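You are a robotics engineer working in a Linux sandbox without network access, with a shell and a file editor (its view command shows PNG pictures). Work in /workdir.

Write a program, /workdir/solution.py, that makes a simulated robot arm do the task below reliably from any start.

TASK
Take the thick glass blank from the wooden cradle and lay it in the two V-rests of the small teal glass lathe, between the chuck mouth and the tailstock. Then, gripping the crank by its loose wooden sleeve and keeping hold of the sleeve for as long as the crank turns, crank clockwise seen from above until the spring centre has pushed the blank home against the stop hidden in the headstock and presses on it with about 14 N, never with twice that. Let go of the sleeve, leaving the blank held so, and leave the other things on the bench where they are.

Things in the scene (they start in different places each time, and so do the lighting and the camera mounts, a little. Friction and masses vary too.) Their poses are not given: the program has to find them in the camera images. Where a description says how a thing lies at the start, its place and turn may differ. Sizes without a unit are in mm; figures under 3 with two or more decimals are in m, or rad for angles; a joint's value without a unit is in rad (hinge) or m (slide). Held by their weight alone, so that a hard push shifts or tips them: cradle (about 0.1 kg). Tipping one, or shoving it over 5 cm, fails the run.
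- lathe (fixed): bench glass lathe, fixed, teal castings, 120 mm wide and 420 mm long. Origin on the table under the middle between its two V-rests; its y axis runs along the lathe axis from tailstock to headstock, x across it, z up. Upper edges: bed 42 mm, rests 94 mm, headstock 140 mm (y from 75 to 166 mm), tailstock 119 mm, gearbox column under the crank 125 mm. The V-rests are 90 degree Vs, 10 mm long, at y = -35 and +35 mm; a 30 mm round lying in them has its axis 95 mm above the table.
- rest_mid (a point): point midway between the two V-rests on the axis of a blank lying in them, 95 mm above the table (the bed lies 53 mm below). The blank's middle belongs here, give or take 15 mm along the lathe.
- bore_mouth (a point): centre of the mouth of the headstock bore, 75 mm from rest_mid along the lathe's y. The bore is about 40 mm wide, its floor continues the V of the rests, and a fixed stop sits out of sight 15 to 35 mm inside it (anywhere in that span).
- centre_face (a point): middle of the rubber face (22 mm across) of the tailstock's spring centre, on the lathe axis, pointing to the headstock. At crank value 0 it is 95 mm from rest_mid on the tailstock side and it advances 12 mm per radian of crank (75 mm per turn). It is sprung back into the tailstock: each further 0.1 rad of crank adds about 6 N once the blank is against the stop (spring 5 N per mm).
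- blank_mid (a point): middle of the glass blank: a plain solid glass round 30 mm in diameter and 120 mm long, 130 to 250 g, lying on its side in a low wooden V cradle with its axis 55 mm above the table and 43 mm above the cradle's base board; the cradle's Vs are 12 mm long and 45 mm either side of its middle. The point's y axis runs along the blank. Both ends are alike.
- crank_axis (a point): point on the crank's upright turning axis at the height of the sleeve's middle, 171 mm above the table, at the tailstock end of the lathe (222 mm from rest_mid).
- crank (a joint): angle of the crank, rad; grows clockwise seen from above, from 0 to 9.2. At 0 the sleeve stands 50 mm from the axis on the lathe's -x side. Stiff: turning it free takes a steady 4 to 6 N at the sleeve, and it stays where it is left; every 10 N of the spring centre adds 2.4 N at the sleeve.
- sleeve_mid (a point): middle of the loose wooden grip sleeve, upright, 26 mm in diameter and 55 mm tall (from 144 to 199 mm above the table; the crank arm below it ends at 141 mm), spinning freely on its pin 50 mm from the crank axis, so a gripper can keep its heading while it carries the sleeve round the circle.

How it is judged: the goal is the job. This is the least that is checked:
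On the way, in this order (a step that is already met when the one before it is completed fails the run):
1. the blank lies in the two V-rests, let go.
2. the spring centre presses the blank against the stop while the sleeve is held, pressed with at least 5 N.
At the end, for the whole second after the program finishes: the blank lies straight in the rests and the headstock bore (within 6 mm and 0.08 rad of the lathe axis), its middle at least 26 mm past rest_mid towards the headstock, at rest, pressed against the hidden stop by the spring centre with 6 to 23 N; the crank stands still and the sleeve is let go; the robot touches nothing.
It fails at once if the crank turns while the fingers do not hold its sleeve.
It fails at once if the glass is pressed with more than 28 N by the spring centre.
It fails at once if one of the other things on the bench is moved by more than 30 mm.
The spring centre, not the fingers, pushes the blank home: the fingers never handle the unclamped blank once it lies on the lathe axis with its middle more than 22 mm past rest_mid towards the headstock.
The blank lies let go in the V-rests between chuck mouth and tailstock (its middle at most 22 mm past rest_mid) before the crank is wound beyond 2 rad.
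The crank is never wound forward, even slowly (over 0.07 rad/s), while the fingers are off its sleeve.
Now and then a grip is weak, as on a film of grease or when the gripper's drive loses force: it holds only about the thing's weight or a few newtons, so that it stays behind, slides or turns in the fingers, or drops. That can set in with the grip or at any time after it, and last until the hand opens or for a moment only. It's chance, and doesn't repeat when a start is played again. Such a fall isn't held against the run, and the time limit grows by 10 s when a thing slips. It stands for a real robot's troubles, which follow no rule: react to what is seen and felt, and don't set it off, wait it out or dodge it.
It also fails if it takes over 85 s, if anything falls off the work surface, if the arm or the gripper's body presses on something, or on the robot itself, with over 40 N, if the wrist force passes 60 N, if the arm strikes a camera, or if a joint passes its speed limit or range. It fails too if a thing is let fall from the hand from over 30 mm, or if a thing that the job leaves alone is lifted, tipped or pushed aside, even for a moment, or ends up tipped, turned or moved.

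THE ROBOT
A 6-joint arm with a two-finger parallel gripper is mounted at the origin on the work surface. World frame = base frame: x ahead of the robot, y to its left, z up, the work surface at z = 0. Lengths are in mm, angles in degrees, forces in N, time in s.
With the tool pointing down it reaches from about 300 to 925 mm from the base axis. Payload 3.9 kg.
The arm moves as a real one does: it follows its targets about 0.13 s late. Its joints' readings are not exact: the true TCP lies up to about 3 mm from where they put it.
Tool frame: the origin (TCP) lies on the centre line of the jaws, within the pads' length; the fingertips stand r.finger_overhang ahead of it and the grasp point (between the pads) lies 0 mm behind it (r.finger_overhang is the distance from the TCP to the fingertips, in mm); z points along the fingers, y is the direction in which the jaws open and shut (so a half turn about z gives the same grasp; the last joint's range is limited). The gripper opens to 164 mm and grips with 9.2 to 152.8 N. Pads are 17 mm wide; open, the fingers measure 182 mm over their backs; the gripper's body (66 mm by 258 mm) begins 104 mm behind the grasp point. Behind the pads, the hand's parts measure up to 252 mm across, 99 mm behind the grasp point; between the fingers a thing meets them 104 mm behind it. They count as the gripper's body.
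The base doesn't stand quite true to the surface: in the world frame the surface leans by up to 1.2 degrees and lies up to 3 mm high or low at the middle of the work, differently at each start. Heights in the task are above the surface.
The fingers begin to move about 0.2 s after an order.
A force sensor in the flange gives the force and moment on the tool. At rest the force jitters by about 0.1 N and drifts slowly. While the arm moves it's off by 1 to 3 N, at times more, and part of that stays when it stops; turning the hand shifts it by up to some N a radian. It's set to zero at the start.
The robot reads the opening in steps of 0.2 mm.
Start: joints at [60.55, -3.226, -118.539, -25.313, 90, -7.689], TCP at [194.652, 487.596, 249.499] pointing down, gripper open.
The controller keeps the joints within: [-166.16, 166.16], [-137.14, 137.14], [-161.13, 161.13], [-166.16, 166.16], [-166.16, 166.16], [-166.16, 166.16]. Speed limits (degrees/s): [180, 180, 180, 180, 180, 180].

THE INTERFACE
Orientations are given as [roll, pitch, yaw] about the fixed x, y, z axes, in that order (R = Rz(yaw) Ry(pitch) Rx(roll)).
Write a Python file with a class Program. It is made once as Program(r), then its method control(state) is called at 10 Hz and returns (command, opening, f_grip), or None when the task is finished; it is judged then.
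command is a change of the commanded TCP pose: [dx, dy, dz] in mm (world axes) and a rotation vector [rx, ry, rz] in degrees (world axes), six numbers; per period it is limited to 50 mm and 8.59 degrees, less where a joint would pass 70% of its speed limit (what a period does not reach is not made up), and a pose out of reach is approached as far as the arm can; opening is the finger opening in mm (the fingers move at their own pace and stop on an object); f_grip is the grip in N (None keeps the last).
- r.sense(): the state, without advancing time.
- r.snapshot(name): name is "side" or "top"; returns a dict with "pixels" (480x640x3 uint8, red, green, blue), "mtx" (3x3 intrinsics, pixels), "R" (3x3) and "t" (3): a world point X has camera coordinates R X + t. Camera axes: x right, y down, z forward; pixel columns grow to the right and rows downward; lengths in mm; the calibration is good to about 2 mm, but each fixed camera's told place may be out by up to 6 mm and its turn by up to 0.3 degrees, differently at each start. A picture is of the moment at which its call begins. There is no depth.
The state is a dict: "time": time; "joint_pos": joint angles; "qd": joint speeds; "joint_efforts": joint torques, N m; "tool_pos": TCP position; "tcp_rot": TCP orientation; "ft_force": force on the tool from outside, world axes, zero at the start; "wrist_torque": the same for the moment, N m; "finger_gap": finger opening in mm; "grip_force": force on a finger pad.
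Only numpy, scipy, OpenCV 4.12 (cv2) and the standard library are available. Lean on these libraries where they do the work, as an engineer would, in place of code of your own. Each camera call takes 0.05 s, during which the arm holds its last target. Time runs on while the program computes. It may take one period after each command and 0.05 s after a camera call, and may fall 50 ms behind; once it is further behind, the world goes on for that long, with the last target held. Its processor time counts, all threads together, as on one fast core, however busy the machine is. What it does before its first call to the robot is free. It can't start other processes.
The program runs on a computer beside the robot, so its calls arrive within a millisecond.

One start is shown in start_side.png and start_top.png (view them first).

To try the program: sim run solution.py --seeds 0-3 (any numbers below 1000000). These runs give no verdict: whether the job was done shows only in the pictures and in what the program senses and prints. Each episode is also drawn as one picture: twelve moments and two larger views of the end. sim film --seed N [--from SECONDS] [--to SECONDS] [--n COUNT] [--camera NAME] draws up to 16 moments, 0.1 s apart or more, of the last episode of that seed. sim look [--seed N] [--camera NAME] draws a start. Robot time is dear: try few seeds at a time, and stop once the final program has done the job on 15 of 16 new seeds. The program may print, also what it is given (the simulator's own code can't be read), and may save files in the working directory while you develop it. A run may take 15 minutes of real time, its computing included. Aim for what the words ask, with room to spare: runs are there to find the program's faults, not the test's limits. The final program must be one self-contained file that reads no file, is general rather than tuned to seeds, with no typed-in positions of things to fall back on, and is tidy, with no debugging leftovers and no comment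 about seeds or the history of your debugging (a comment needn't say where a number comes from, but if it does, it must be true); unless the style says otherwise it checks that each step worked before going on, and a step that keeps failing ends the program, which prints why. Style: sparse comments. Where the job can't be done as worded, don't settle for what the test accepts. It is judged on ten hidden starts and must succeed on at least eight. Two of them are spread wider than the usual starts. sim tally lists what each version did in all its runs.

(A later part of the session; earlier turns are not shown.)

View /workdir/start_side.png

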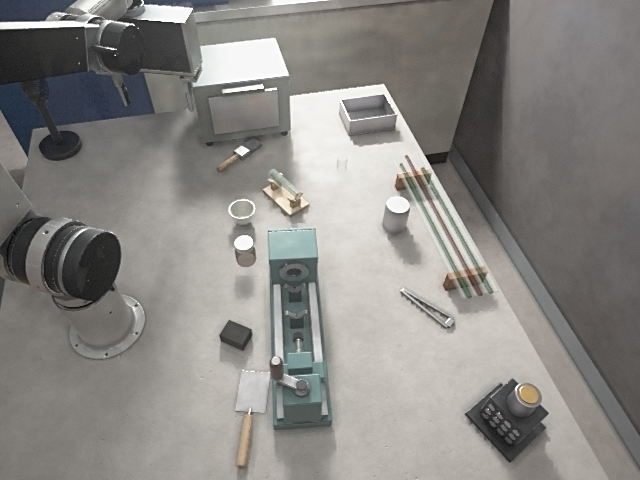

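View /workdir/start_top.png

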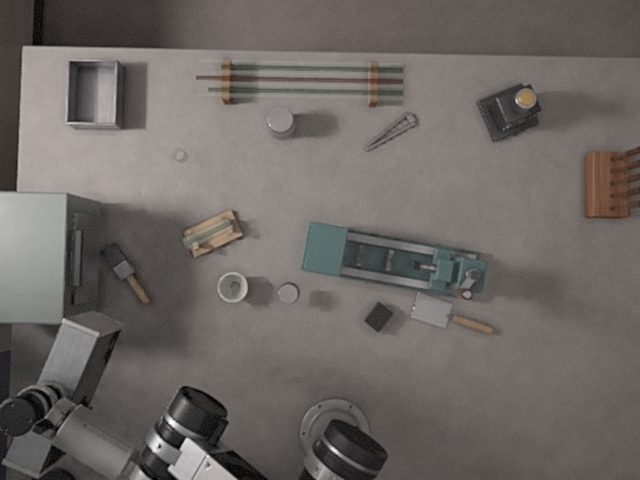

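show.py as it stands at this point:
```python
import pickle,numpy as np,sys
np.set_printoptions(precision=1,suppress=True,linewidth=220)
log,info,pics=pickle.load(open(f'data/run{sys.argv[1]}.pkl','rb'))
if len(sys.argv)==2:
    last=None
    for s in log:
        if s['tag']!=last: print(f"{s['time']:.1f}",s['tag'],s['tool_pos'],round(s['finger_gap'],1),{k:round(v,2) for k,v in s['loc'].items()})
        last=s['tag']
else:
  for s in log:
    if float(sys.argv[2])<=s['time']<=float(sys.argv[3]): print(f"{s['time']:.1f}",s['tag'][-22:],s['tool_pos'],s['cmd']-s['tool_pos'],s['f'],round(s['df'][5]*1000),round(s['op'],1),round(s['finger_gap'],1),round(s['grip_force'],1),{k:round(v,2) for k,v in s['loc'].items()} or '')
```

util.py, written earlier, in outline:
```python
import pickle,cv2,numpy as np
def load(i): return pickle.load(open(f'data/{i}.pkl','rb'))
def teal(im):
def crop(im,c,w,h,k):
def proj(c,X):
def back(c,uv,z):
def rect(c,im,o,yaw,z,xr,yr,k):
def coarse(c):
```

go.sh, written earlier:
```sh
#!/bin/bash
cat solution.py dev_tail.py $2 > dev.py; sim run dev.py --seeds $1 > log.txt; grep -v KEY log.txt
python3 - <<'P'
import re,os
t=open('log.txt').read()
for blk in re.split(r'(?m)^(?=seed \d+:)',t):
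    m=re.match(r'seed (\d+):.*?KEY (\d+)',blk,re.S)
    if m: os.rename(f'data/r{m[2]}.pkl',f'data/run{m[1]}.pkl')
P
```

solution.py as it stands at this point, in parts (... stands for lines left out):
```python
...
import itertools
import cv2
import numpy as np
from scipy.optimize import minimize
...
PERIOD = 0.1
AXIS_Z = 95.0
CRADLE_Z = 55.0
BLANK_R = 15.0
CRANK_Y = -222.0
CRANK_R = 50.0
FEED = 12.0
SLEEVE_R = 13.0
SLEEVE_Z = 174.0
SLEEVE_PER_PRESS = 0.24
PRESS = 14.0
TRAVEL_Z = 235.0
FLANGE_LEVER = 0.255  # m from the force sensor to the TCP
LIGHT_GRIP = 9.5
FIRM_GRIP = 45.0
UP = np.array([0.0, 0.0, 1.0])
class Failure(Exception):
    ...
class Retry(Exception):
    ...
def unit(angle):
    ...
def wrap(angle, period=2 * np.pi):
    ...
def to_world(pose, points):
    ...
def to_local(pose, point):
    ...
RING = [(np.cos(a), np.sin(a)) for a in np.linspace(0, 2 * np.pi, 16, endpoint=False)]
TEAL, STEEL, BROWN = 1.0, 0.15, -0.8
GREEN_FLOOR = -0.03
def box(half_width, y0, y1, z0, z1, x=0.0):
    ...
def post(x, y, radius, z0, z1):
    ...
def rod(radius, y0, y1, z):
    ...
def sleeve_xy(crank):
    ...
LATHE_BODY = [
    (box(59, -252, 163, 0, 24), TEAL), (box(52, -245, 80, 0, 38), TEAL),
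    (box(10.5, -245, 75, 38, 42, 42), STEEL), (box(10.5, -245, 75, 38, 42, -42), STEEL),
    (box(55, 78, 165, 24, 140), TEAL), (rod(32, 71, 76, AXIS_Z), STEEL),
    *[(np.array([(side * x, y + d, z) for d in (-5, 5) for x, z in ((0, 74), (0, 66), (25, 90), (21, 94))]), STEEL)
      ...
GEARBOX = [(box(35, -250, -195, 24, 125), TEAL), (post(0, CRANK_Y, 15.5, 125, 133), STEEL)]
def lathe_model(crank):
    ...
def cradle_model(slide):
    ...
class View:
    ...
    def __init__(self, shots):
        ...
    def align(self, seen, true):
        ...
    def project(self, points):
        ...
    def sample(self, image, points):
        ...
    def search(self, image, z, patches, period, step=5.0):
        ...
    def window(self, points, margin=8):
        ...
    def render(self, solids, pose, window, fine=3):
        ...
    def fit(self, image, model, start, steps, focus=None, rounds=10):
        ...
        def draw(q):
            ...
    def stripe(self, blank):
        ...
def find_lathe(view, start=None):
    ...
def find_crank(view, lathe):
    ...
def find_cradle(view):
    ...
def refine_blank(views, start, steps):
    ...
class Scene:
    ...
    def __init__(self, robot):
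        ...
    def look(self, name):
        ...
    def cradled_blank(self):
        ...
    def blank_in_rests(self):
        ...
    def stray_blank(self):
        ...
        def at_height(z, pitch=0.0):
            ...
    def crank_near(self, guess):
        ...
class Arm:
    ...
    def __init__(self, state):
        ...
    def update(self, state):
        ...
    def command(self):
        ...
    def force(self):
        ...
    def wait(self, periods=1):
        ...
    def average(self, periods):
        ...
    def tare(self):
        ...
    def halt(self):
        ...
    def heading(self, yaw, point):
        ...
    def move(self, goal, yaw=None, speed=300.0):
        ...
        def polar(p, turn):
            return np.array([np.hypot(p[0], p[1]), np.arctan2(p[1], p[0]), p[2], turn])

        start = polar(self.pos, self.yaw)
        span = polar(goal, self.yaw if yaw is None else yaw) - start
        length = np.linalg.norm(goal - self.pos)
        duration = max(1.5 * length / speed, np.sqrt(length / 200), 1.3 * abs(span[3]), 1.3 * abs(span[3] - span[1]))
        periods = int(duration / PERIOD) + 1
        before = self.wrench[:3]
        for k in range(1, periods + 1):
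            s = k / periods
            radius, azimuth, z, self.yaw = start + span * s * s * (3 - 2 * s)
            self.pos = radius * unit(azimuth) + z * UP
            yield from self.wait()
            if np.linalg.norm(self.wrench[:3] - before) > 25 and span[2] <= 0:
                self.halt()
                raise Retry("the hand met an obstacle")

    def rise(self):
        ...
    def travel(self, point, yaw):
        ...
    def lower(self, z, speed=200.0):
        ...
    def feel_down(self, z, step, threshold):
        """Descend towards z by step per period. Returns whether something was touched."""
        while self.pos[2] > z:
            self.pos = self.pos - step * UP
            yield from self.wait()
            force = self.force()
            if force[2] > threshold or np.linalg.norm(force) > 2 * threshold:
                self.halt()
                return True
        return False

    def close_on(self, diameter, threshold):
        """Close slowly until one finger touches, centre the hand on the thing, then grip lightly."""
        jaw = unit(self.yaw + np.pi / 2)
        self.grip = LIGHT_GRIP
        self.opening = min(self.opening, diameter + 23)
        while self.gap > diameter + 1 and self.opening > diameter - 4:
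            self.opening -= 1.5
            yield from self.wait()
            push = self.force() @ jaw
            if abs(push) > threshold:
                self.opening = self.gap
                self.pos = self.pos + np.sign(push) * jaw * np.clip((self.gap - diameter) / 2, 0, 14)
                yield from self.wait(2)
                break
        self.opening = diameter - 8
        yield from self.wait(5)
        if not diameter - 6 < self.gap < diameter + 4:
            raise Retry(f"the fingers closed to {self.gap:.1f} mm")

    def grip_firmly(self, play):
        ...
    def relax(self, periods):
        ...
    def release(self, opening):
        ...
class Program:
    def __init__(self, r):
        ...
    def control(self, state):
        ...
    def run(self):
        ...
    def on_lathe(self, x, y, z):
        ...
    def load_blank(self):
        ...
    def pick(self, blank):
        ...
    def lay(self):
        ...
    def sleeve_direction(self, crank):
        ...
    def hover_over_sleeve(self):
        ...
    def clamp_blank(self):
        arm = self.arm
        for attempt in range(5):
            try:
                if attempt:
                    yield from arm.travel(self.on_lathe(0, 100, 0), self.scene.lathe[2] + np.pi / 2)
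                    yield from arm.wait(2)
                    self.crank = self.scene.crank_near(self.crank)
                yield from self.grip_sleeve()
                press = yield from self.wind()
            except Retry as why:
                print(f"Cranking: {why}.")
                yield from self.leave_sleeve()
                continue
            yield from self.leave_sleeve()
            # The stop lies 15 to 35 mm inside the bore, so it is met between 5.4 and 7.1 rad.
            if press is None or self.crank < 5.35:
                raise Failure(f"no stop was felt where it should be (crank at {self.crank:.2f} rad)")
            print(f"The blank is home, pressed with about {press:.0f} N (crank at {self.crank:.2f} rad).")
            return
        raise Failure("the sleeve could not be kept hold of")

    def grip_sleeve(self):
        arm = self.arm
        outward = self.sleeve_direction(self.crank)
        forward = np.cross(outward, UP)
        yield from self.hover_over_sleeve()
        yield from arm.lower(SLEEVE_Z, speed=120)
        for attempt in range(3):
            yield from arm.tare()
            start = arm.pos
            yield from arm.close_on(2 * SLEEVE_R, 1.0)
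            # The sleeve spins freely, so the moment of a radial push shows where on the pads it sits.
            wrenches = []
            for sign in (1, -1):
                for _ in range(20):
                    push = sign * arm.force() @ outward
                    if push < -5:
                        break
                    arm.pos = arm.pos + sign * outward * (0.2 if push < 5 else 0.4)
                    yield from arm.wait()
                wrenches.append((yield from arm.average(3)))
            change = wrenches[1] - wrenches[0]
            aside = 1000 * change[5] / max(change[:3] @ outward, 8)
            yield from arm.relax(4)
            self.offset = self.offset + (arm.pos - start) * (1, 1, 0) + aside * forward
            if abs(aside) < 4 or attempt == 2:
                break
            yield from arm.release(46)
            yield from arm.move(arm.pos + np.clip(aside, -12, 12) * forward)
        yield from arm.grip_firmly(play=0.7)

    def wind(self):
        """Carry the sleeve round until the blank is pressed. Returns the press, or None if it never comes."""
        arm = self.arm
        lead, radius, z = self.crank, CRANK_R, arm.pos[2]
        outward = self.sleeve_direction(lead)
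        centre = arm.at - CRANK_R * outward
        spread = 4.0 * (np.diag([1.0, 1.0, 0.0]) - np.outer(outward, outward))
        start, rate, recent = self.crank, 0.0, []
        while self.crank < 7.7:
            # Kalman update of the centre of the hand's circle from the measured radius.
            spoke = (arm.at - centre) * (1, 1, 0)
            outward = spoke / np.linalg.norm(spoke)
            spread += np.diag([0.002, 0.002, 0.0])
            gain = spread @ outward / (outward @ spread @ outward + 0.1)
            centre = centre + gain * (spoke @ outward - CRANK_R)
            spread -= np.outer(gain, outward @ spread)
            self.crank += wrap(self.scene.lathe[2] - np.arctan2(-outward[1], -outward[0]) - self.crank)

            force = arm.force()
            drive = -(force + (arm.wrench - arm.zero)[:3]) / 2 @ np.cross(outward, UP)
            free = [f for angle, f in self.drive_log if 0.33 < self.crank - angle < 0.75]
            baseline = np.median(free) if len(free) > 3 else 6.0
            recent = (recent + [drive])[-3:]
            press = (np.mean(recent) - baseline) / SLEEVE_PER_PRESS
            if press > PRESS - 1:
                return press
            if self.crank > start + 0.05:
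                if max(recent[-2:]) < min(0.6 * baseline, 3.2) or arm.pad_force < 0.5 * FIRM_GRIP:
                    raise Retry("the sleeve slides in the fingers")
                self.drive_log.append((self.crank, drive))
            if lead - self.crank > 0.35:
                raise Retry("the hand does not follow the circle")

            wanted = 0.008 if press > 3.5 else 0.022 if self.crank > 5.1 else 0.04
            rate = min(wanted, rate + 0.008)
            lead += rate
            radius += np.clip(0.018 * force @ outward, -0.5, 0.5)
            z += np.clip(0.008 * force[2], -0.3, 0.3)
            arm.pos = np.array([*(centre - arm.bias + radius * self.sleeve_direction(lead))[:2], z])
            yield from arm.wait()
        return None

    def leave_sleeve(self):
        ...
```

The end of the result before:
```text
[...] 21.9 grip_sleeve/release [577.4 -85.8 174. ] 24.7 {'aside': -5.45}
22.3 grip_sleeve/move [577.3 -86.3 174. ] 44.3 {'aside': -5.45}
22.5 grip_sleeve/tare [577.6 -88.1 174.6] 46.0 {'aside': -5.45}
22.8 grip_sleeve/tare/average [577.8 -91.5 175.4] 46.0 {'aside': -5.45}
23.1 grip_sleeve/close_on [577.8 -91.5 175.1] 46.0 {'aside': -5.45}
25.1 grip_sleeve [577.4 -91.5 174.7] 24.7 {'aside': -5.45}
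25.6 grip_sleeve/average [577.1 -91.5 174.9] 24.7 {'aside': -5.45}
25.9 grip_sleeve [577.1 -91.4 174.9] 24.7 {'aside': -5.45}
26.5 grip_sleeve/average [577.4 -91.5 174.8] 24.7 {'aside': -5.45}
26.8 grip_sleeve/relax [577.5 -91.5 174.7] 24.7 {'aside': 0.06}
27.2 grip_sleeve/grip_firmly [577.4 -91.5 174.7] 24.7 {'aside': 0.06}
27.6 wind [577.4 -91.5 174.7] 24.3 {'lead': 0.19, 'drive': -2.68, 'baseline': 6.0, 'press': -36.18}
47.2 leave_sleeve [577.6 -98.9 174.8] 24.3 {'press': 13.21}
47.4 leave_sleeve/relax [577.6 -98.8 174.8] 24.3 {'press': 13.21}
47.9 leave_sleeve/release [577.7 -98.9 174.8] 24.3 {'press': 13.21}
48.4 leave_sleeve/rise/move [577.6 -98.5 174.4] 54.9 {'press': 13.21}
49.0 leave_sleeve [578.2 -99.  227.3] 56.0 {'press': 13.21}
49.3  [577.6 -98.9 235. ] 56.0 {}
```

```bash
cd /workdir; python3 show.py 1 4.5 7.2; python3 show.py 1 12.7 14.3;  python3 show.py 1 18.6 22; python3 show.py 1 46.6 48.5
cat > pl.py <<'E'
from util import *
import sys
out=[]
for n in sys.argv[1:]:
    log,info,_=pickle.load(open(f'data/run{n}.pkl','rb')); c=[s for s in log if s['tag']=='wind']
    if not c: continue
    th=np.array([s['crank'] for s in c]); a=info['lathe'][2]-th; e=-np.c_[np.cos(a),np.sin(a)]; t=np.c_[e[:,1],-e[:,0]]
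    f=np.array([s['f'] for s in c]); F=np.array([s['df'] for s in c])
    out.append(plot([(th,-(F[:,:2]*t).sum(1)),(th,-(f[:,:2]*t).sum(1)),(th,(f[:,:2]*e).sum(1)/3),(th,f[:,2]/3),(th,[s['loc'].get('baseline',0) for s in c])],(0,7.6),(-4,12),W=950,H=300,gy=2,title=f'seed {n}'))
if len(out)%2: out.append(out[0]*0)
cv2.imwrite('pics/a.png',np.vstack([np.hstack(out[i:i+2]) for i in range(0,len(out),2)]))
E
python3 pl.py 1 2
```

View /workdir/pics/a.png

View /workdir/pics/film_23_1.png

```text
4.5 pick/close_on [437.  244.5  53.5] [-0.2 -0.4 -0.5] [-0.  -0.1 -0.1] -15 50.0 59.9 0.0 
4.7 pick/close_on [437.  244.5  53.5] [-0.2 -0.4 -0.5] [-0.  -0.   0.1] 4 48.5 59.9 0.0 
4.8 pick/close_on [437.  244.5  53.5] [-0.2 -0.3 -0.5] [-0.  -0.  -0.1] 1 47.0 53.4 0.0 
4.8 pick/close_on [437.  244.5  53.5] [-0.2 -0.4 -0.5] [ 0.  -0.  -0.2] -9 45.5 50.3 0.0 
5.0 pick/close_on [437.  244.5  53.5] [-0.2 -0.4 -0.5] [-0.  0. -0.] 11 44.0 48.8 0.0 
5.0 pick/close_on [437.  244.5  53.5] [-0.2 -0.3 -0.5] [-0.  -0.1 -0. ] -2 42.5 47.3 0.0 
5.2 pick/close_on [437.  244.5  53.5] [-0.2 -0.4 -0.5] [ 0.  -0.   0.2] 6 41.0 45.8 0.0 
5.2 pick/close_on [437.  244.5  53.5] [-0.2 -0.3 -0.5] [ 0.  -0.  -0.2] -4 39.5 44.3 0.0 
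5.3 pick/close_on [437.  244.5  53.5] [-0.2 -0.3 -0.5] [-0.  -0.  -0.2] 3 38.0 42.7 0.0 
5.5 pick/close_on [437.  244.5  53.5] [-0.2 -0.3 -0.5] [-0.  -0.1 -0.2] 5 36.5 41.2 0.0 
5.5 pick/close_on [436.9 244.5  53.5] [-0.2 -0.4 -0.5] [-0. -0. -0.] 2 35.0 39.7 0.0 
5.7 pick/close_on [437.  244.5  53.5] [-0.2 -0.3 -0.5] [ 0.  -0.  -0.2] 3 33.5 38.2 0.0 
5.8 pick/close_on [437.  244.5  53.5] [-0.2 -0.3 -0.5] [-0.  -0.  -0.1] -1 32.0 36.7 0.0 
5.8 pick/close_on [437.  244.5  53.5] [-0.2 -0.3 -0.5] [-0.  0. -0.] 0 30.5 35.2 0.0 
6.0 pick/close_on [437.  244.5  53.5] [-0.2 -0.4 -0.5] [-0.1 -0.  -0.2] 13 29.0 33.6 0.0 
6.0 pick/close_on [437.  244.5  53.5] [ 0.8 -0.2 -0.5] [ 0.7  0.2 -0.1] -7 32.1 32.1 0.3 
6.2 pick/close_on [437.  244.5  53.4] [ 0.8 -0.2 -0.4] [0.9 0.4 0.8] 0 32.1 30.8 0.5 
6.2 pick/close_on [437.2 244.4  53.3] [ 0.6 -0.1 -0.3] [-1.8 -0.4  4.1] -2 22.0 29.7 9.5 
6.3 pick/close_on [437.4 244.5  53.2] [ 0.4 -0.1 -0.2] [-0.  -0.1 -0.4] 4 22.0 31.9 0.0 
6.5 pick/close_on [437.6 244.5  53.2] [ 0.2 -0.2 -0.2] [ 0. -0. -0.] 13 22.0 32.1 0.0 
6.5 pick/close_on [437.7 244.6  53.3] [ 0.1 -0.2 -0.3] [-0.8 -0.3  0.1] -9 22.0 29.7 9.5 
6.7 pick/close_on [437.7 244.6  53.3] [ 0.1 -0.2 -0.3] [-0.6 -0.2 -0.7] -10 22.0 29.7 9.5 
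6.8 pick/grip_firmly [437.8 244.6  53.3] [-0.  -0.2 -0.3] [-0.4 -0.1 -1.3] 1 22.0 29.7 9.5 
6.8 pick/grip_firmly [437.9 244.6  53.4] [-0.1 -0.2 -0.4] [-0.2 -0.1 -1.5] -20 22.0 29.1 45.0 
7.0 pick/grip_firmly [437.9 244.6  53.3] [-0.1 -0.3 -0.3] [-0.4 -0.  -1.7] -15 22.0 29.1 45.0 
7.0 pick/grip_firmly [437.9 244.6  53.4] [-0.1 -0.3 -0.4] [-0.3 -0.1 -1.8] -18 22.0 29.1 45.0 
7.2 lay/travel/rise/move [437.9 244.7  53.4] [-0.1 -0.3  3.8] [-0.4 -0.1 -1.4] -11 22.0 29.1 45.0 
12.8 lay/feel_down [583.5 128.5  95.7] [-0.2 -0.4 -2.7] [-0.  -0.   0.1] 16 22.0 29.7 9.5 
12.8 lay/feel_down [583.5 128.5  94.7] [-0.2 -0.3 -2.7] [-0.  0.  0.] -3 22.0 29.7 9.5 
12.9 lay/feel_down [583.5 128.5  93.7] [-0.2 -0.3 -2.7] [0.3 0.1 0.5] 21 22.0 29.7 9.5 
13.1 lay [584.  128.6  93.2] [ 0.1 -0.3 -1.1] [1.8 0.4 2.5] 13 22.0 29.7 9.5 
13.2 lay [584.3 128.6  92.7] [ 0.2 -0.2 -1.1] [3.9 0.7 4.6] 6 22.0 29.7 9.5 
13.2 lay [584.5 128.6  92.6] [ 0.6 -0.2 -1.5] [3.5 0.7 4.6] 13 22.0 29.7 9.5 
13.3 lay [584.8 128.7  92.3] [ 0.7 -0.1 -1.5] [3.6 0.7 4.6] 13 22.0 29.7 9.5 
13.4 lay [585.2 128.7  91.8] [ 0.7 -0.  -1.5] [3.7 0.7 4.8] 4 22.0 29.7 9.5 
13.6 lay [585.6 128.8  91.4] [ 0.7 -0.  -1.5] [4.2 0.8 5.1] 1 22.0 29.7 9.5 
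13.7 lay/relax [586.  128.8  91. ] [-0.3 -0.4 -0.4] [-3.8  0.2 14.2] -88 22.0 29.7 9.5 
13.8 lay/relax [586.  128.8  90.7] [-0.4 -0.4  0. ] [-6.4 -0.6 16. ] -33 22.0 29.7 9.5 
13.8 lay/release [586.  128.8  90.7] [-0.4 -0.4  0. ] [-5.9 -0.5 14.5] -17 56 29.7 9.5 {'aside': 2.76}
13.9 lay/release [586.  128.8  90.8] [-0.5 -0.4 -0.1] [-4.6 -0.4 11.3] -28 56 29.7 9.5 {'aside': 2.76}
14.1 lay/release [586.  128.8  90.8] [-0.5 -0.4 -0.1] [-3.9 -0.3 10.7] -28 56 29.7 9.5 {'aside': 2.76}
14.2 lay/release [585.6 128.8  90.5] [-0.1 -0.4  0.2] [ 0.  -0.1  1.3] 9 56 38.8 0.0 {'aside': 2.76}
14.2 lay/release [585.6 128.7  90.5] [-0.  -0.3  0.3] [ 0.1 -0.   1.6] 0 56 52.1 0.0 {'aside': 2.76}
18.6 grip_sleeve/close_on [575.2 -86.2 174.5] [-0.2 -0.4 -0.5] [-0.   0.   0.1] 1 38.5 43.2 0.0 
18.7 grip_sleeve/close_on [575.2 -86.2 174.5] [-0.2 -0.4 -0.5] [-0.   0.   0.1] -6 37.0 41.7 0.0 
18.8 grip_sleeve/close_on [575.2 -86.2 174.5] [-0.2 -0.4 -0.5] [-0.1  0.  -0. ] 14 35.5 40.1 0.0 
18.9 grip_sleeve/close_on [575.3 -86.2 174.5] [-0.2 -0.4 -0.5] [ 0.  -0.   0.3] 6 34.0 38.6 0.0 
19.0 grip_sleeve/close_on [575.2 -86.2 174.5] [-0.2 -0.3 -0.5] [0. 0. 0.] -2 32.5 37.1 0.0 
19.1 grip_sleeve/close_on [575.2 -86.2 174.5] [-0.2 -0.3 -0.5] [0.  0.  0.1] 3 31.0 35.8 0.0 
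19.2 grip_sleeve/close_on [575.2 -86.2 174.5] [-0.2 -0.4 -0.5] [0.  0.  0.2] -4 29.5 34.3 0.0 
19.3 grip_sleeve/close_on [575.2 -86.2 174.5] [-0.2 -0.4 -0.5] [0.  0.1 0.1] 0 28.0 32.8 0.0 
19.4 grip_sleeve/close_on [575.3 -86.2 174.6] [-0.3 -0.3 -0.6] [-0.   0.   0.1] -6 26.5 31.2 0.0 
19.5 grip_sleeve/close_on [575.2 -86.2 174.5] [-0.2 -0.3 -0.5] [-0.   0.1  0.3] -3 25.0 29.7 0.0 
19.6 grip_sleeve/close_on [575.5 -85.9 174.6] [ 0.6 -0.6 -0.6] [ 6.9 -0.1 -3.4] 34 28.2 28.2 3.5 
19.7 grip_sleeve/close_on [576.1 -85.5 174.6] [ 0.  -1.  -0.6] [14.8  0.1 -5.2] 79 28.2 26.9 7.4 
19.8 grip_sleeve/close_on [576.8 -85.5 174.6] [-0.7 -1.  -0.6] [15.6  0.4 -6.4] 98 18.0 25.4 7.8 
19.9 grip_sleeve/close_on [576.1 -86.  174.1] [ 0.  -0.6 -0.1] [-0.1 -0.  -0.9] 2 18.0 27.8 0.0 
20.0 grip_sleeve/close_on [575.9 -86.1 174. ] [ 0.2 -0.5  0. ] [-0.1 -0.  -0.5] -6 18.0 28.2 0.0 
20.1 grip_sleeve/close_on [576.6 -85.8 174.2] [-0.5 -0.8 -0.2] [ 19.   -0.1 -12.7] 89 18.0 25.6 9.6 
20.2 grip_sleeve/close_on [576.7 -85.7 174.2] [-0.6 -0.8 -0.2] [ 18.9   0.  -11.9] 92 18.0 25.4 9.6 
20.3 grip_sleeve/average [576.8 -85.7 174.2] [-0.6 -0.8 -0.2] [ 19.    0.  -12.5] 88 18.0 25.4 9.5 
20.4 grip_sleeve/average [576.7 -85.7 174.2] [-0.6 -0.9 -0.2] [ 19.    0.1 -12.2] 89 18.0 25.4 9.5 
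20.5 grip_sleeve/average [576.7 -85.8 174.2] [-0.6 -0.8 -0.2] [ 19.    0.1 -12.2] 100 18.0 25.4 9.5 
20.6 grip_sleeve [576.7 -85.7 174.2] [-0.2 -0.8 -0.2] [ 19.    0.1 -12.3] 92 18.0 25.4 9.5 
20.7 grip_sleeve [576.8 -85.8 174.2] [ 0.1 -0.8 -0.2] [ 18.9   0.2 -12.1] 98 18.0 25.2 9.5 
20.8 grip_sleeve [577.  -85.7 174.1] [ 0.3 -0.8 -0.1] [ 15.5   1.2 -10.3] 71 18.0 24.7 9.5 
20.9 grip_sleeve [577.2 -85.8 174.1] [ 0.5 -0.8 -0.1] [ 6.7  2.4 -4.3] 30 18.0 24.7 9.5 
21.0 grip_sleeve [577.3 -85.8 174.1] [ 0.6 -0.8 -0.1] [0.4 3.  0.7] 1 18.0 24.7 9.5 
21.1 grip_sleeve [577.3 -85.8 174. ] [ 0.8 -0.8  0. ] [-4.6  4.7  3.8] -27 18.0 24.7 9.5 
21.2 grip_sleeve/average [577.4 -85.9 174. ] [ 0.7 -0.7 -0. ] [-8.5  5.2  6.4] -43 18.0 24.7 9.5 
21.3 grip_sleeve/average [577.5 -85.8 174. ] [ 0.7 -0.8  0. ] [-10.9   5.6   8.1] -58 18.0 24.7 9.5 
21.4 grip_sleeve/average [577.5 -85.8 174. ] [ 0.7 -0.8  0. ] [-11.3   5.6   8.2] -67 18.0 24.7 9.5 
21.5 grip_sleeve/relax [577.5 -85.8 174. ] [ 0.5 -0.7  0.1] [-11.4   5.6   8.7] -66 18.0 24.7 9.5 {'aside': -5.45}
21.6 grip_sleeve/relax [577.5 -85.9 174. ] [ 0.4 -0.6  0.2] [-11.2   5.5   8.3] -70 18.0 24.7 9.5 {'aside': -5.45}
21.7 grip_sleeve/relax [577.5 -85.9 174. ] [ 0.2 -0.5  0.3] [-10.7   5.4   8.7] -59 18.0 24.7 9.5 {'aside': -5.45}
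21.8 grip_sleeve/relax [577.4 -85.9 174. ] [ 0.2 -0.5  0.4] [-10.2   5.1   8.9] -58 18.0 24.7 9.5 {'aside': -5.45}
21.9 grip_sleeve/release [577.4 -85.8 174. ] [ 0.2 -0.5  0.5] [-9.6  4.9  9.1] -46 46 24.7 9.5 {'aside': -5.45}
22.0 grip_sleeve/release [577.4 -85.8 174. ] [ 0.2 -0.5  0.4] [-8.   4.5  7.4] -41 46 24.7 9.5 {'aside': -5.45}
46.6 wind [ 577.9 -101.   174.8] [-0.9  3.5 -1.5] [ 1.3 -8.3  1. ] 4 18.0 24.3 45.0 {'lead': 6.38, 'drive': 9.13, 'baseline': 6.38, 'press': 10.67}
46.7 wind [ 577.9 -100.7  174.9] [-0.9  3.5 -1.5] [ 1.2 -8.5  1.2] -1 18.0 24.3 45.0 {'lead': 6.39, 'drive': 9.32, 'baseline': 6.38, 'press': 11.44}
46.8 wind [ 577.8 -100.3  174.8] [-0.9  3.6 -1.5] [ 1.1 -8.6  1.2] -3 18.0 24.3 45.0 {'lead': 6.4, 'drive': 9.38, 'baseline': 6.38, 'press': 12.06}
46.9 wind [577.8 -99.9 174.8] [-0.9  3.6 -1.5] [ 1.  -8.7  0.8] -1 18.0 24.3 45.0 {'lead': 6.4, 'drive': 9.3, 'baseline': 6.38, 'press': 12.29}
47.0 wind [577.8 -99.6 174.8] [-0.9  3.6 -1.4] [ 0.9 -8.8  1.4] -5 18.0 24.3 45.0 {'lead': 6.41, 'drive': 9.42, 'baseline': 6.38, 'press': 12.42}
47.1 wind [577.7 -99.2 174.8] [-0.8  3.7 -1.4] [ 0.8 -8.9  0.9] -11 18.0 24.3 45.0 {'lead': 6.42, 'drive': 9.49, 'baseline': 6.38, 'press': 12.58}
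47.2 leave_sleeve [577.6 -98.9 174.8] [-0.3 -0.3 -0.7] [ 0.7 -9.1  1. ] -1 18.0 24.3 45.0 {'press': 13.21}
47.3 leave_sleeve [577.6 -98.7 174.8] [-0.2 -0.4 -0.7] [ 0.6 -7.7  0.4] 9 18.0 24.3 45.0 {'press': 13.21}
47.4 leave_sleeve/relax [577.6 -98.8 174.8] [-0.3 -0.4 -0.6] [ 0.2 -2.6  1.6] -12 18.0 24.3 45.0 {'press': 13.21}
47.5 leave_sleeve/relax [577.6 -98.8 174.8] [-0.2 -0.4 -0.6] [ 1.3 -2.7  0.5] -16 18.0 24.3 45.0 {'press': 13.21}
47.6 leave_sleeve/relax [577.6 -98.8 174.8] [-0.2 -0.4 -0.7] [ 1.9 -3.  -0.4] 0 18.0 24.3 45.0 {'press': 13.21}
47.7 leave_sleeve/relax [577.6 -98.8 174.8] [-0.2 -0.5 -0.7] [ 2.1 -2.9 -0.9] -4 18.0 24.3 45.0 {'press': 13.21}
47.8 leave_sleeve/relax [577.6 -98.8 174.8] [-0.1 -0.5 -0.7] [ 2.  -2.7 -1. ] -4 18.0 24.3 45.0 {'press': 13.21}
47.9 leave_sleeve/release [577.7 -98.9 174.8] [-0.2 -0.5 -0.7] [ 0.4 -2.1  0.7] -7 56 24.3 45.0 {'press': 13.21}
48.0 leave_sleeve/release [577.7 -98.9 174.8] [-0.2 -0.5 -0.7] [-1.3 -1.4  2.7] -1 56 24.3 45.0 {'press': 13.21}
48.1 leave_sleeve/release [577.7 -98.8 174.8] [-0.2 -0.5 -0.7] [-2.5 -0.9  3.8] -6 56 24.3 45.0 {'press': 13.21}
48.2 leave_sleeve/release [577.6 -98.6 174.5] [-0.2 -0.8 -0.4] [ 0.1 -0.1 -0.1] -7 56 33.6 0.0 {'press': 13.21}
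48.3 leave_sleeve/release [577.6 -98.5 174.5] [-0.2 -0.8 -0.3] [ 0.  -0.1 -0.1] -13 56 47.7 0.0 {'press': 13.21}
48.4 leave_sleeve/rise/move [577.6 -98.5 174.4] [-0.2 -0.8  4.2] [ 0.  -0.   0.2] -10 56 54.9 0.0 {'press': 13.21}
48.5 leave_sleeve/rise/move [577.5 -98.5 174.6] [-0.  -0.9 15.3] [ 0.1  0.  -0.8] -11 56 55.8 0.0 {'press': 13.21}
```

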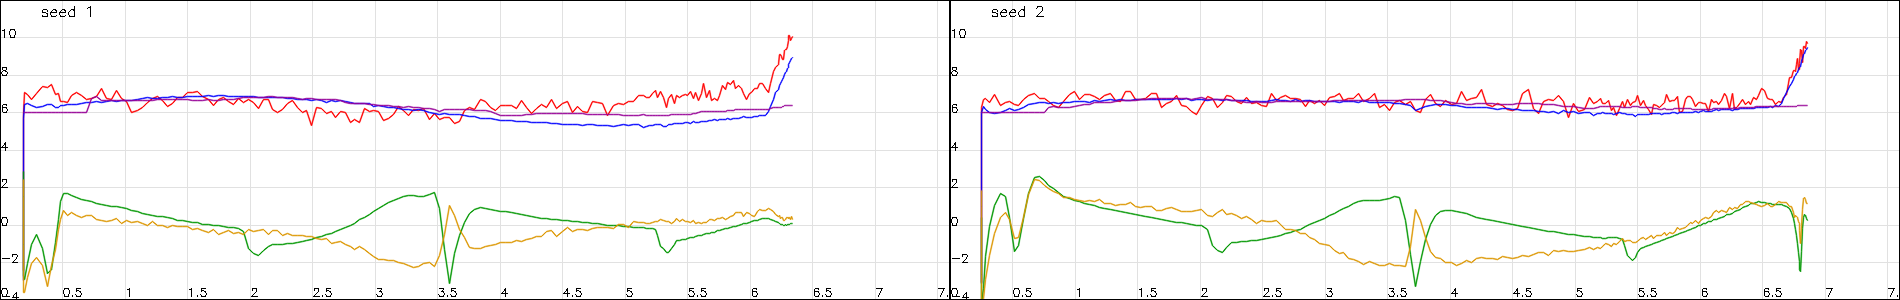

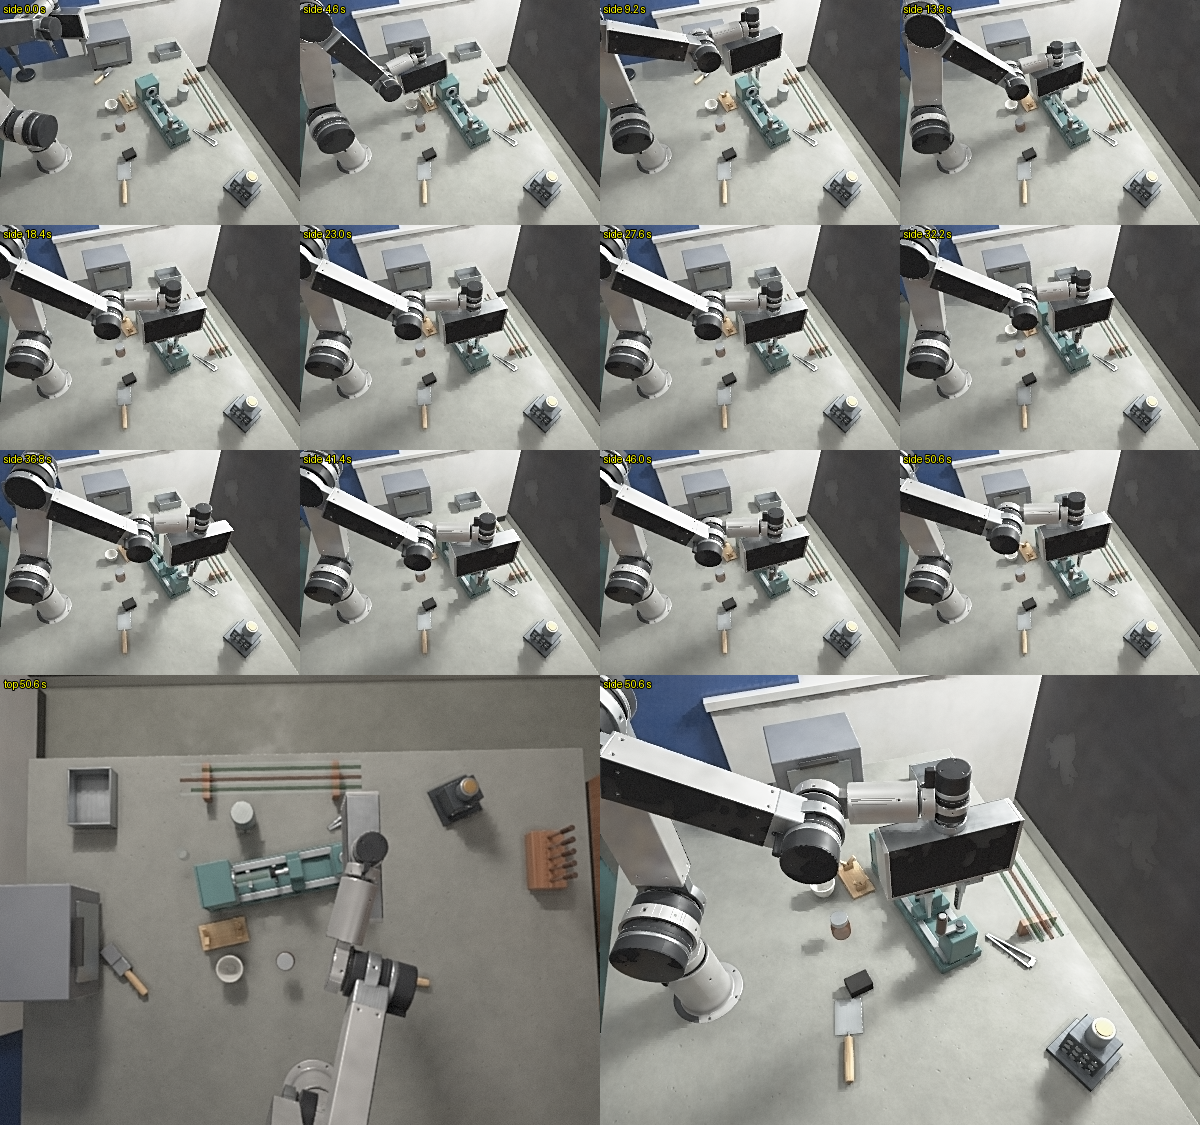

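```bash
cd /workdir; python3 - <<'E'
s=open('solution.py').read()
def rep(a,b):
    global s
    assert s.count(a)==1,a
    s=s.replace(a,b)
rep('''                self.opening = self.gap
                self.pos = self.pos + np.sign(push) * jaw * np.clip((self.gap - diameter) / 2, 0, 14)
                yield from self.wait(2)
''','''                self.halt()
                self.pos = self.pos + np.sign(push) * jaw * np.clip((self.gap - diameter + 1) / 2, 0, 14)
                yield from self.wait(2)
''')
a=s.index("            wrenches = []"); b=s.index("            yield from arm.relax(4)")
s=s[:a]+'''            towards = outward * (1 if arm.force() @ outward < 0 else -1)
            for _ in range(20):
                if abs(arm.force() @ outward) > 5:
                    break
                arm.pos = arm.pos + 0.2 * towards
                yield from arm.wait()
            wrench = (yield from arm.average(4)) - arm.zero
            push = wrench[:3] @ outward
            aside = 1000 * wrench[5] * push / max(push * push, 16)
'''+s[b:]
rep("drive = -(force + (arm.wrench - arm.zero)[:3]) / 2 @ np.cross(outward, UP)","drive = -force @ np.cross(outward, UP)")
rep("0.33 < self.crank - angle < 0.75","0.3 < self.crank - angle < 0.6")
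rep("press > PRESS - 1:","press > PRESS - 0.4:")
rep("pressed with about {press:.0f} N","pressed with about {press:.1f} N")
open('solution.py','w').write(s)
E
./go.sh 3-10; python3 pl.py 3 4 5 6 7 8 9 10
```

View /workdir/pics/a.png

```text
seed 3: ran (51.61 s, 0.36 s of it while the program computed)
  peaks (forces smoothed over 0.04 s; joint_speed as a share of its limit): {'wrist_N': 24.03, 'joint_speed': 0.28}
  printed:
      refine 1 [ 5.8131e+02 -3.5460e+01  9.5000e+01  8.0000e-02  0.0000e+00] 0.024
    The blank is home, pressed with about 13.7 N (crank at 7.13 rad).
seed 4: ran (43.3 s, 0.35 s of it while the program computed)
  peaks (forces smoothed over 0.04 s; joint_speed as a share of its limit): {'wrist_N': 17.11, 'joint_speed': 0.26}
  printed:
      refine 1 [ 5.2856e+02 -4.6030e+01  9.5000e+01 -1.6000e-01  0.0000e+00] 0.0398
    The blank is home, pressed with about 13.7 N (crank at 6.29 rad).
seed 5: ran (43.96 s, 0.31 s of it while the program computed)
  peaks (forces smoothed over 0.04 s; joint_speed as a share of its limit): {'wrist_N': 15.86, 'joint_speed': 0.33}
  printed:
      refine 1 [ 5.9343e+02  5.9310e+01  9.5000e+01 -1.0000e-01  0.0000e+00] 0.0286
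    The blank is home, pressed with about 13.6 N (crank at 6.31 rad).
seed 6: ran (45.41 s, 0.36 s of it while the program computed)
  peaks (forces smoothed over 0.04 s; joint_speed as a share of its limit): {'wrist_N': 20.0, 'joint_speed': 0.29}
  printed:
      refine 1 [ 4.8084e+02 -2.9080e+01  9.5000e+01 -4.0000e-02  0.0000e+00] 0.0257
    The blank is home, pressed with about 13.6 N (crank at 6.70 rad).
seed 7: ran (48.34 s, 0.29 s of it while the program computed)
  peaks (forces smoothed over 0.04 s; joint_speed as a share of its limit): {'wrist_N': 25.15, 'joint_speed': 0.31}
  printed:
      refine 1 [ 4.5124e+02  2.5780e+01  9.5000e+01 -1.1000e-01  0.0000e+00] 0.0319
    The blank is home, pressed with about 14.0 N (crank at 7.12 rad).
seed 8: ran (43.28 s, 0.33 s of it while the program computed)
  peaks (forces smoothed over 0.04 s; joint_speed as a share of its limit): {'wrist_N': 26.54, 'joint_speed': 0.33}
  printed:
      refine 1 [5.469e+02 3.753e+01 9.500e+01 1.100e-01 0.000e+00] 0.0283
    The blank is home, pressed with about 13.7 N (crank at 6.31 rad).
seed 9: ran (47.34 s, 0.29 s of it while the program computed)
  peaks (forces smoothed over 0.04 s; joint_speed as a share of its limit): {'wrist_N': 20.58, 'joint_speed': 0.3}
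  printed:
      refine 1 [ 4.3689e+02 -9.4730e+01  9.5000e+01  1.0000e-01  0.0000e+00] 0.0263
    The blank is home, pressed with about 14.0 N (crank at 7.21 rad).
seed 10: ran (46.62 s, 0.37 s of it while the program computed)
  peaks (forces smoothed over 0.04 s; joint_speed as a share of its limit): {'wrist_N': 17.29, 'joint_speed': 0.27}
  printed:
      refine 1 [ 5.0254e+02  5.9330e+01  9.5000e+01 -1.4000e-01  0.0000e+00] 0.0182
    The blank is home, pressed with about 13.7 N (crank at 5.90 rad).
seed 3 drawn, picture: /workdir/pics/film_31_3.png
seed 4 drawn, picture: /workdir/pics/film_31_4.png
seed 5 drawn, picture: /workdir/pics/film_31_5.png
seed 6 drawn, picture: /workdir/pics/film_31_6.png
seed 7 drawn, picture: /workdir/pics/film_31_7.png
seed 8 drawn, picture: /workdir/pics/film_31_8.png
seed 9 drawn, picture: /workdir/pics/film_31_9.png
seed 10 drawn, picture: /workdir/pics/film_31_10.png
8 run
```

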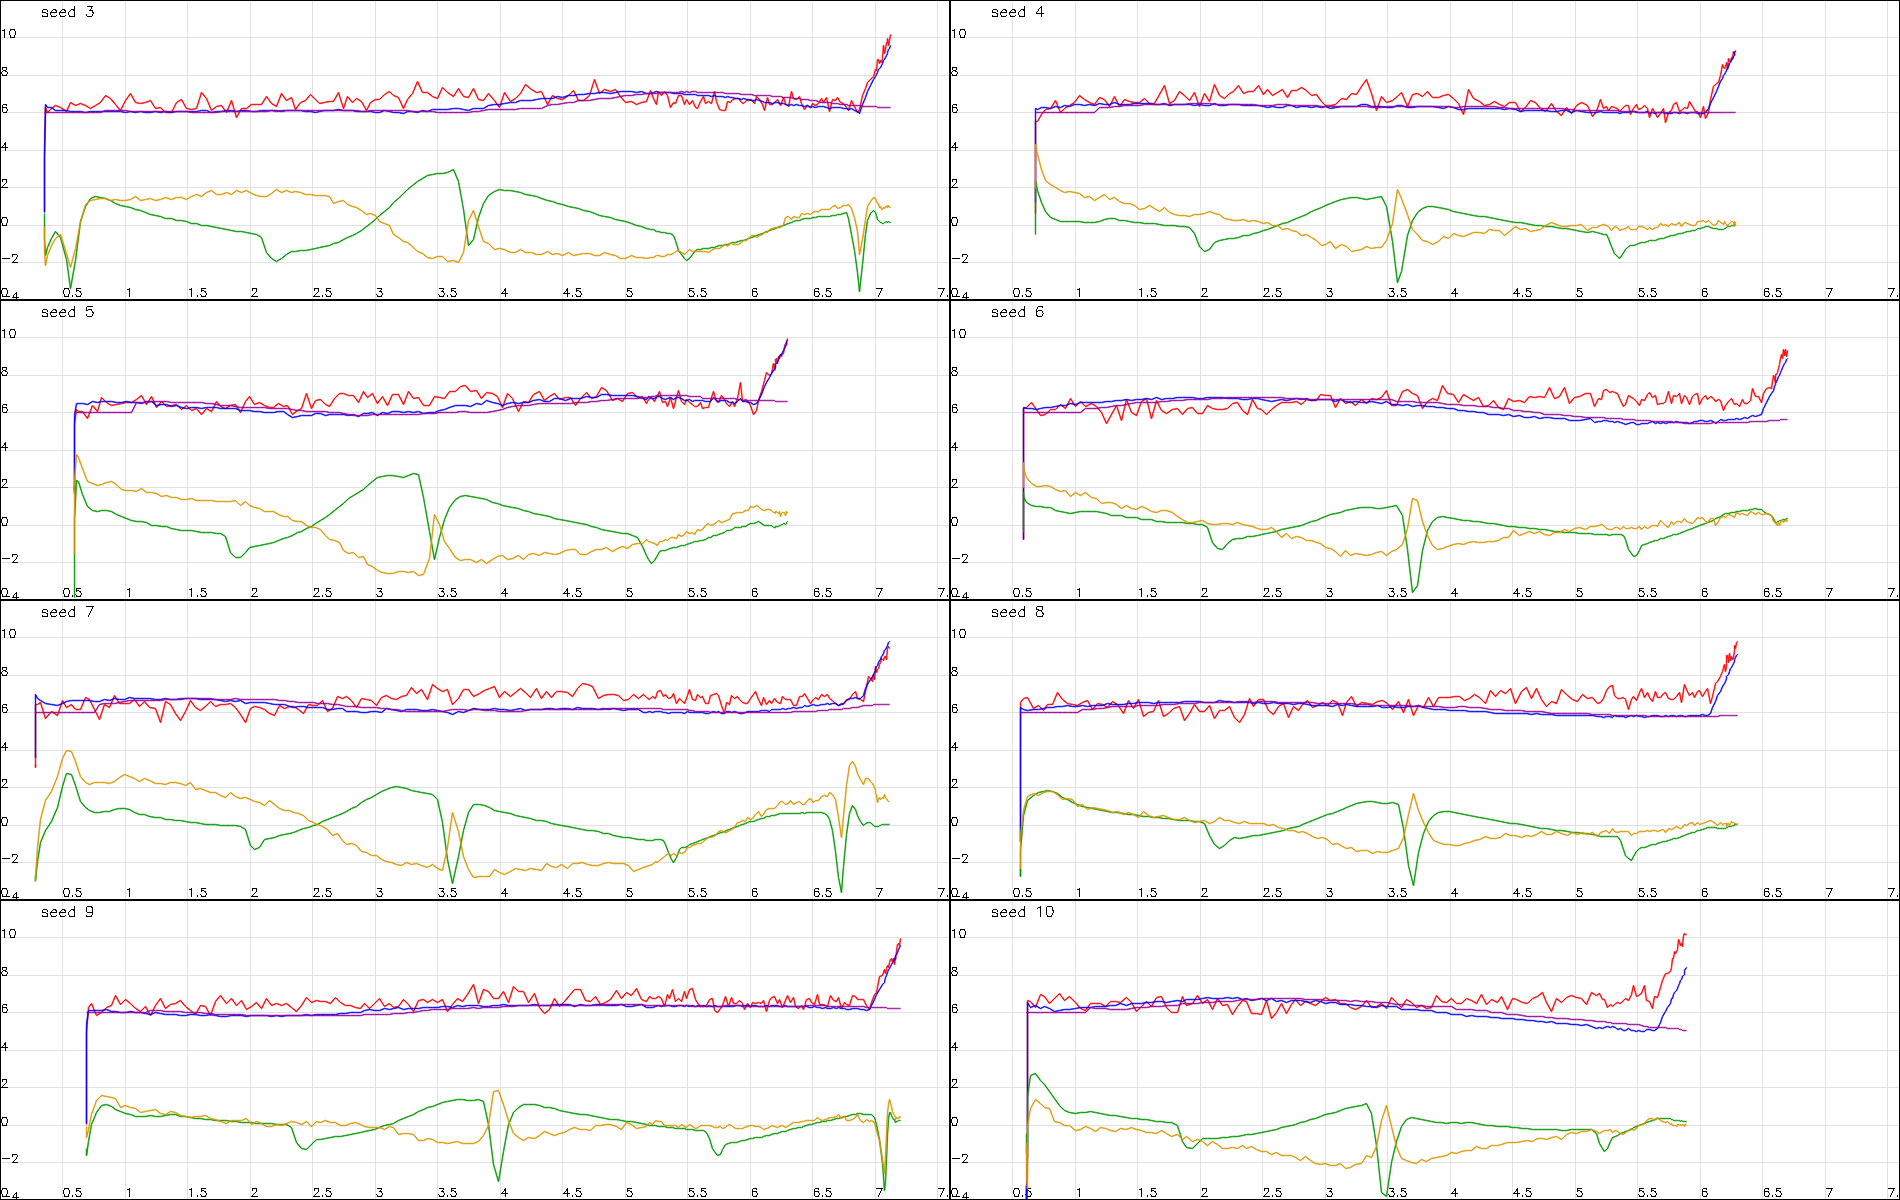

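```bash
cd /workdir; cat > summ.py <<'E'
import pickle,numpy as np,sys
from solution import to_local
np.set_printoptions(precision=1,suppress=True,linewidth=220)
for n in sys.argv[1:]:
    log,info,_=pickle.load(open(f'data/run{n}.pkl','rb'))
    def pk(t): 
        x=[np.linalg.norm(s['f']) for s in log if t in s['tag']]; return round(max(x),1) if x else None
    rel=[s for s in log if s['tag']=='lay/release']; asd=sorted({round(s['loc']['aside'],1) for s in log if s['tag']=='grip_sleeve/relax'})
    c=[s for s in log if s['tag']=='wind']; th=np.array([s['crank'] for s in c]); dr=np.array([s['loc'].get('drive',0) for s in c]); m=th>th[-1]-.6
    ks=np.arange(th[-1]-.45,th[-1],.003); fits=[np.linalg.lstsq(np.c_[np.ones(m.sum()),th[m],np.maximum(th[m]-k,0)],dr[m],rcond=None) for k in ks]; j=np.argmin([f[1][0] if len(f[1]) else 9 for f in fits])
    pc=[s['cmd'] for s in log if s['tag']=='pick/close_on']
    print(n,'T',round(log[-1]['time'],1),'pickshift',round(np.linalg.norm(pc[-1]-pc[0]),1),'F pick/lay/grip/wind',pk('pick/close'),pk('lay/re'),pk('grip_sleeve/cl'),pk('wind'),'seat',to_local(info['lathe'],rel[0]['tool_pos']),'aside',asd,'off',info['offset'][:2],'press by angle',round(60*(th[-1]-ks[j]),1),'slope',round(fits[j][0][2],1),'j6',round(min(s['joint_pos'][5] for s in log)))
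E
python3 summ.py 3 4 5 6 7 8 9 10
python3 - <<'E'
s=open('solution.py').read()
def rep(a,b):
    global s
    assert s.count(a)==1,a
    s=s.replace(a,b)
rep("            drive = -force @ np.cross(outward, UP)\n","""            backward = np.cross(UP, outward)
            # The force reading slowly corrects the moment's level, which differs from grip to grip.
            count += 1
            level += (((arm.wrench - arm.zero)[:3] - force) @ backward - level) / min(count, 40)
            drive = force @ backward + level
""")
rep("start, rate, recent = self.crank, 0.0, []","start, rate, level, count, recent = self.crank, 0.0, 0.0, 0, []")
open('solution.py','w').write(s)
E
cat > m_drop.py <<'E'
def meddle(s,out,st,tag):
    if out is None: return out
    if not hasattr(s,'when'):
        s.when=[0.15,0.45,0.7,0.97][zlib.crc32(s.robot.shots[0][2]['t'].tobytes())%4]; s.n=0
    if tag=='lay/travel/move' and s.n==0:
        a=s.scene.cradle[:2]; b=s.scene.lathe[:2]; u=(st['tool_pos'][:2]-a)@(b-a)/((b-a)@(b-a))
        if u>s.when-.12: s.n=1; print('inject drop',s.when,st['time'])
    if 0<s.n<4:
        s.n+=1; return out[0],34.,out[2]
    if tag=='grip_sleeve/tare': print('loaded at',st['time']); return None
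    return out
Program.meddle=meddle
E
./go.sh 11-14 m_drop.py
```

```text
3 T 50.3 pickshift 2.4 F pick/lay/grip/wind 2.4 6.2 21.7 13.6 seat [-1.  -2.9 93.7] aside [1.3, 4.2] off [-1.7  5.1] press by angle 14.9 slope 14.3 j6 -108
4 T 42.0 pickshift 5.3 F pick/lay/grip/wind 1.3 19.4 16.2 16.0 seat [ 5.5 -2.9 93.7] aside [-0.0] off [ 5.8 -1.3] press by angle 14.4 slope 13.8 j6 -93
5 T 42.7 pickshift 0.9 F pick/lay/grip/wind 9.8 18.3 8.4 14.9 seat [ 1.6 -2.6 89.8] aside [-1.5] off [ 1.2 -2.2] press by angle 14.8 slope 14.1 j6 -86
6 T 44.1 pickshift 1.0 F pick/lay/grip/wind 5.7 12.0 20.1 13.2 seat [ 0.9 -2.9 90.2] aside [-1.1] off [ 0.7 -1.2] press by angle 12.6 slope 13.9 j6 -99
7 T 47.0 pickshift 3.0 F pick/lay/grip/wind 1.1 19.7 25.0 15.9 seat [ 2.7 -2.7 87.9] aside [-0.2] off [1.4 0. ] press by angle 13.3 slope 12.5 j6 -108
8 T 42.0 pickshift 1.0 F pick/lay/grip/wind 6.1 17.7 27.8 12.6 seat [ 1.7 -3.2 92.4] aside [3.3] off [1.9 3.8] press by angle 13.7 slope 14.3 j6 -100
9 T 46.0 pickshift 1.5 F pick/lay/grip/wind 6.3 5.9 18.6 15.1 seat [-0.1 -2.9 96.4] aside [-1.1] off [ 1.5 -2. ] press by angle 14.8 slope 14.1 j6 -118
10 T 45.3 pickshift 0.8 F pick/lay/grip/wind 7.6 17.9 15.9 13.4 seat [ 3.4 -2.6 91.1] aside [-7.7, 1.5] off [ 2.2 -7.9] press by angle 14.4 slope 14.1 j6 -83
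seed 11: ran (85.23 s, 0.93 s of it while the program computed)
  peaks (forces smoothed over 0.04 s; joint_speed as a share of its limit): {'wrist_N': 3.79, 'joint_speed': 0.42}
  printed:
    inject drop 0.7 9.025
    Loading the blank: it slipped out of the fingers.
      refine 1 [ 4.0412e+02 -1.4215e+02  9.5000e+01 -1.6000e-01  0.0000e+00] 0.0
      refine 1 [ 259.13 -149.75   55.     -0.85    0.  ] 0.0184
      refine 2 [ 2.5290e+02 -1.5688e+02  1.1500e+01 -8.5000e-01  2.0000e-02] 0.0375
    Loading the blank: the fingers closed to 21.9 mm.
      refine 1 [ 4.0510e+02 -1.4156e+02  9.5000e+01 -1.5000e-01  0.0000e+00] 0.0
      refine 1 [ 256.15 -152.26   55.     -0.85    0.  ] 0.0186
      refine 2 [ 2.5291e+02 -1.5680e+02  1.1280e+01 -8.5000e-01  3.0000e-02] 0.0381
    Loading the blank: the fingers closed to 21.9 mm.
      refine 1 [ 3.9626e+02 -1.4379e+02  9.5000e+01 -1.6000e-01  0.0000e+00] 0.0
      refine 1 [ 255.64 -152.8    55.     -0.86    0.  ] 0.0185
      refine 2 [ 2.5283e+02 -1.5700e+02  1.1440e+01 -8.5000e-01  3.0000e-02] 0.0382
    Loading the blank: the fingers closed to 21.9 mm.
      refine 1 [ 3.9985e+02 -1.3347e+02  9.5000e+01 -1.8000e-01  0.0000e+00] 0.0
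      refine 1 [ 257.55 -151.19   55.     -0.85    0.  ] 0.0187
      refine 2 [ 2.5466e+02 -1.5561e+02  1.1630e+01 -8.5000e-01  2.0000e-02] 0.0377
    Loading the blank: the fingers closed to 21.9 mm.
    Stopped: the blank could not be laid in the rests.
seed 12: ran (39.18 s, 0.48 s of it while the program computed)
  peaks (forces smoothed over 0.04 s; joint_speed as a share of its limit): {'wrist_N': 16.27, 'joint_speed': 0.34}
  printed:
    inject drop 0.97 9.1167
    Loading the blank: it slipped out of the fingers.
      refine 1 [ 5.7129e+02  2.2610e+01  9.5000e+01 -1.1000e-01  0.0000e+00] 0.0245
      refine 1 [ 5.7602e+02  2.0420e+01  5.5000e+01 -1.1000e-01  0.0000e+00] 0.0255
      refine 2 [ 5.7244e+02  2.2140e+01  8.5900e+01 -1.0000e-01  3.0000e-02] 0.0515
      refine 1 [ 5.7349e+02  4.4220e+01  9.5000e+01 -1.0000e-01  0.0000e+00] 0.0286
    loaded at 37.8833
seed 13: stopped at 16.67 s: the force at the wrist passed 60 N (16.67 s, 0.53 s of it while the program computed)
  peaks (forces smoothed over 0.04 s; joint_speed as a share of its limit): {'wrist_N': 63.51, 'joint_speed': 0.3}
  printed:
    inject drop 0.45 8.7417
    Loading the blank: it slipped out of the fingers.
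      refine 1 [ 5.8394e+02  2.4940e+01  9.5000e+01 -1.0000e-02  0.0000e+00] 0.0001
      refine 1 [459.61 293.95  55.    -1.46   0.  ] 0.0131
      refine 2 [ 4.6479e+02  3.0388e+02  7.0000e-02 -1.4400e+00 -6.0000e-02] 0.0249
seed 14: ran (70.62 s, 1.02 s of it while the program computed)
  peaks (forces smoothed over 0.04 s; joint_speed as a share of its limit): {'wrist_N': 6.29, 'joint_speed': 0.31}
  printed:
    inject drop 0.15 9.0333
    Loading the blank: it slipped out of the fingers.
      refine 1 [ 5.0271e+02 -8.4600e+00  9.5000e+01  1.9000e-01  0.0000e+00] -0.0003
      refine 1 [6.3382e+02 2.9073e+02 5.5000e+01 3.5000e-01 0.0000e+00] 0.0197
      refine 2 [ 6.3303e+02  2.9077e+02  5.8720e+01  3.6000e-01 -1.0000e-02] 0.0215
    Loading the blank: the fingers closed to 21.9 mm.
      refine 1 [ 5.0989e+02 -3.6910e+01  9.5000e+01  1.3000e-01  0.0000e+00] 0.0002
      refine 1 [6.3558e+02 2.8681e+02 5.5000e+01 3.4000e-01 0.0000e+00] 0.0192
      refine 2 [ 6.3507e+02  2.8778e+02  5.5310e+01  3.2000e-01 -1.2000e-01] 0.0212
    Loading the blank: the fingers closed to 21.9 mm.
      refine 1 [ 5.1114e+02 -3.3710e+01  9.5000e+01  1.0000e-01  0.0000e+00] -0.0001
      refine 1 [6.3565e+02 2.8646e+02 5.5000e+01 3.4000e-01 0.0000e+00] 0.0182
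      refine 2 [ 6.3492e+02  2.8818e+02  5.5600e+01  3.3000e-01 -1.0000e-01] 0.0205
    Loading the blank: the fingers closed to 21.9 mm.
      refine 1 [ 5.1386e+02 -4.2160e+01  9.5000e+01  2.1000e-01  0.0000e+00] -0.0002
      refine 1 [6.3581e+02 2.8709e+02 5.5000e+01 3.4000e-01 0.0000e+00] 0.0189
      refine 2 [ 6.3509e+02  2.8887e+02  5.5040e+01  3.4000e-01 -9.0000e-02] 0.0209
    Loading the blank: the fingers closed to 21.9 mm.
    Stopped: the blank could not be laid in the rests.
seed 11 drawn, picture: /workdir/pics/film_35_11.png
seed 12 drawn, picture: /workdir/pics/film_35_12.png
seed 13 drawn, picture: /workdir/pics/film_35_13.png
seed 14 drawn, picture: /workdir/pics/film_35_14.png
4 run
```

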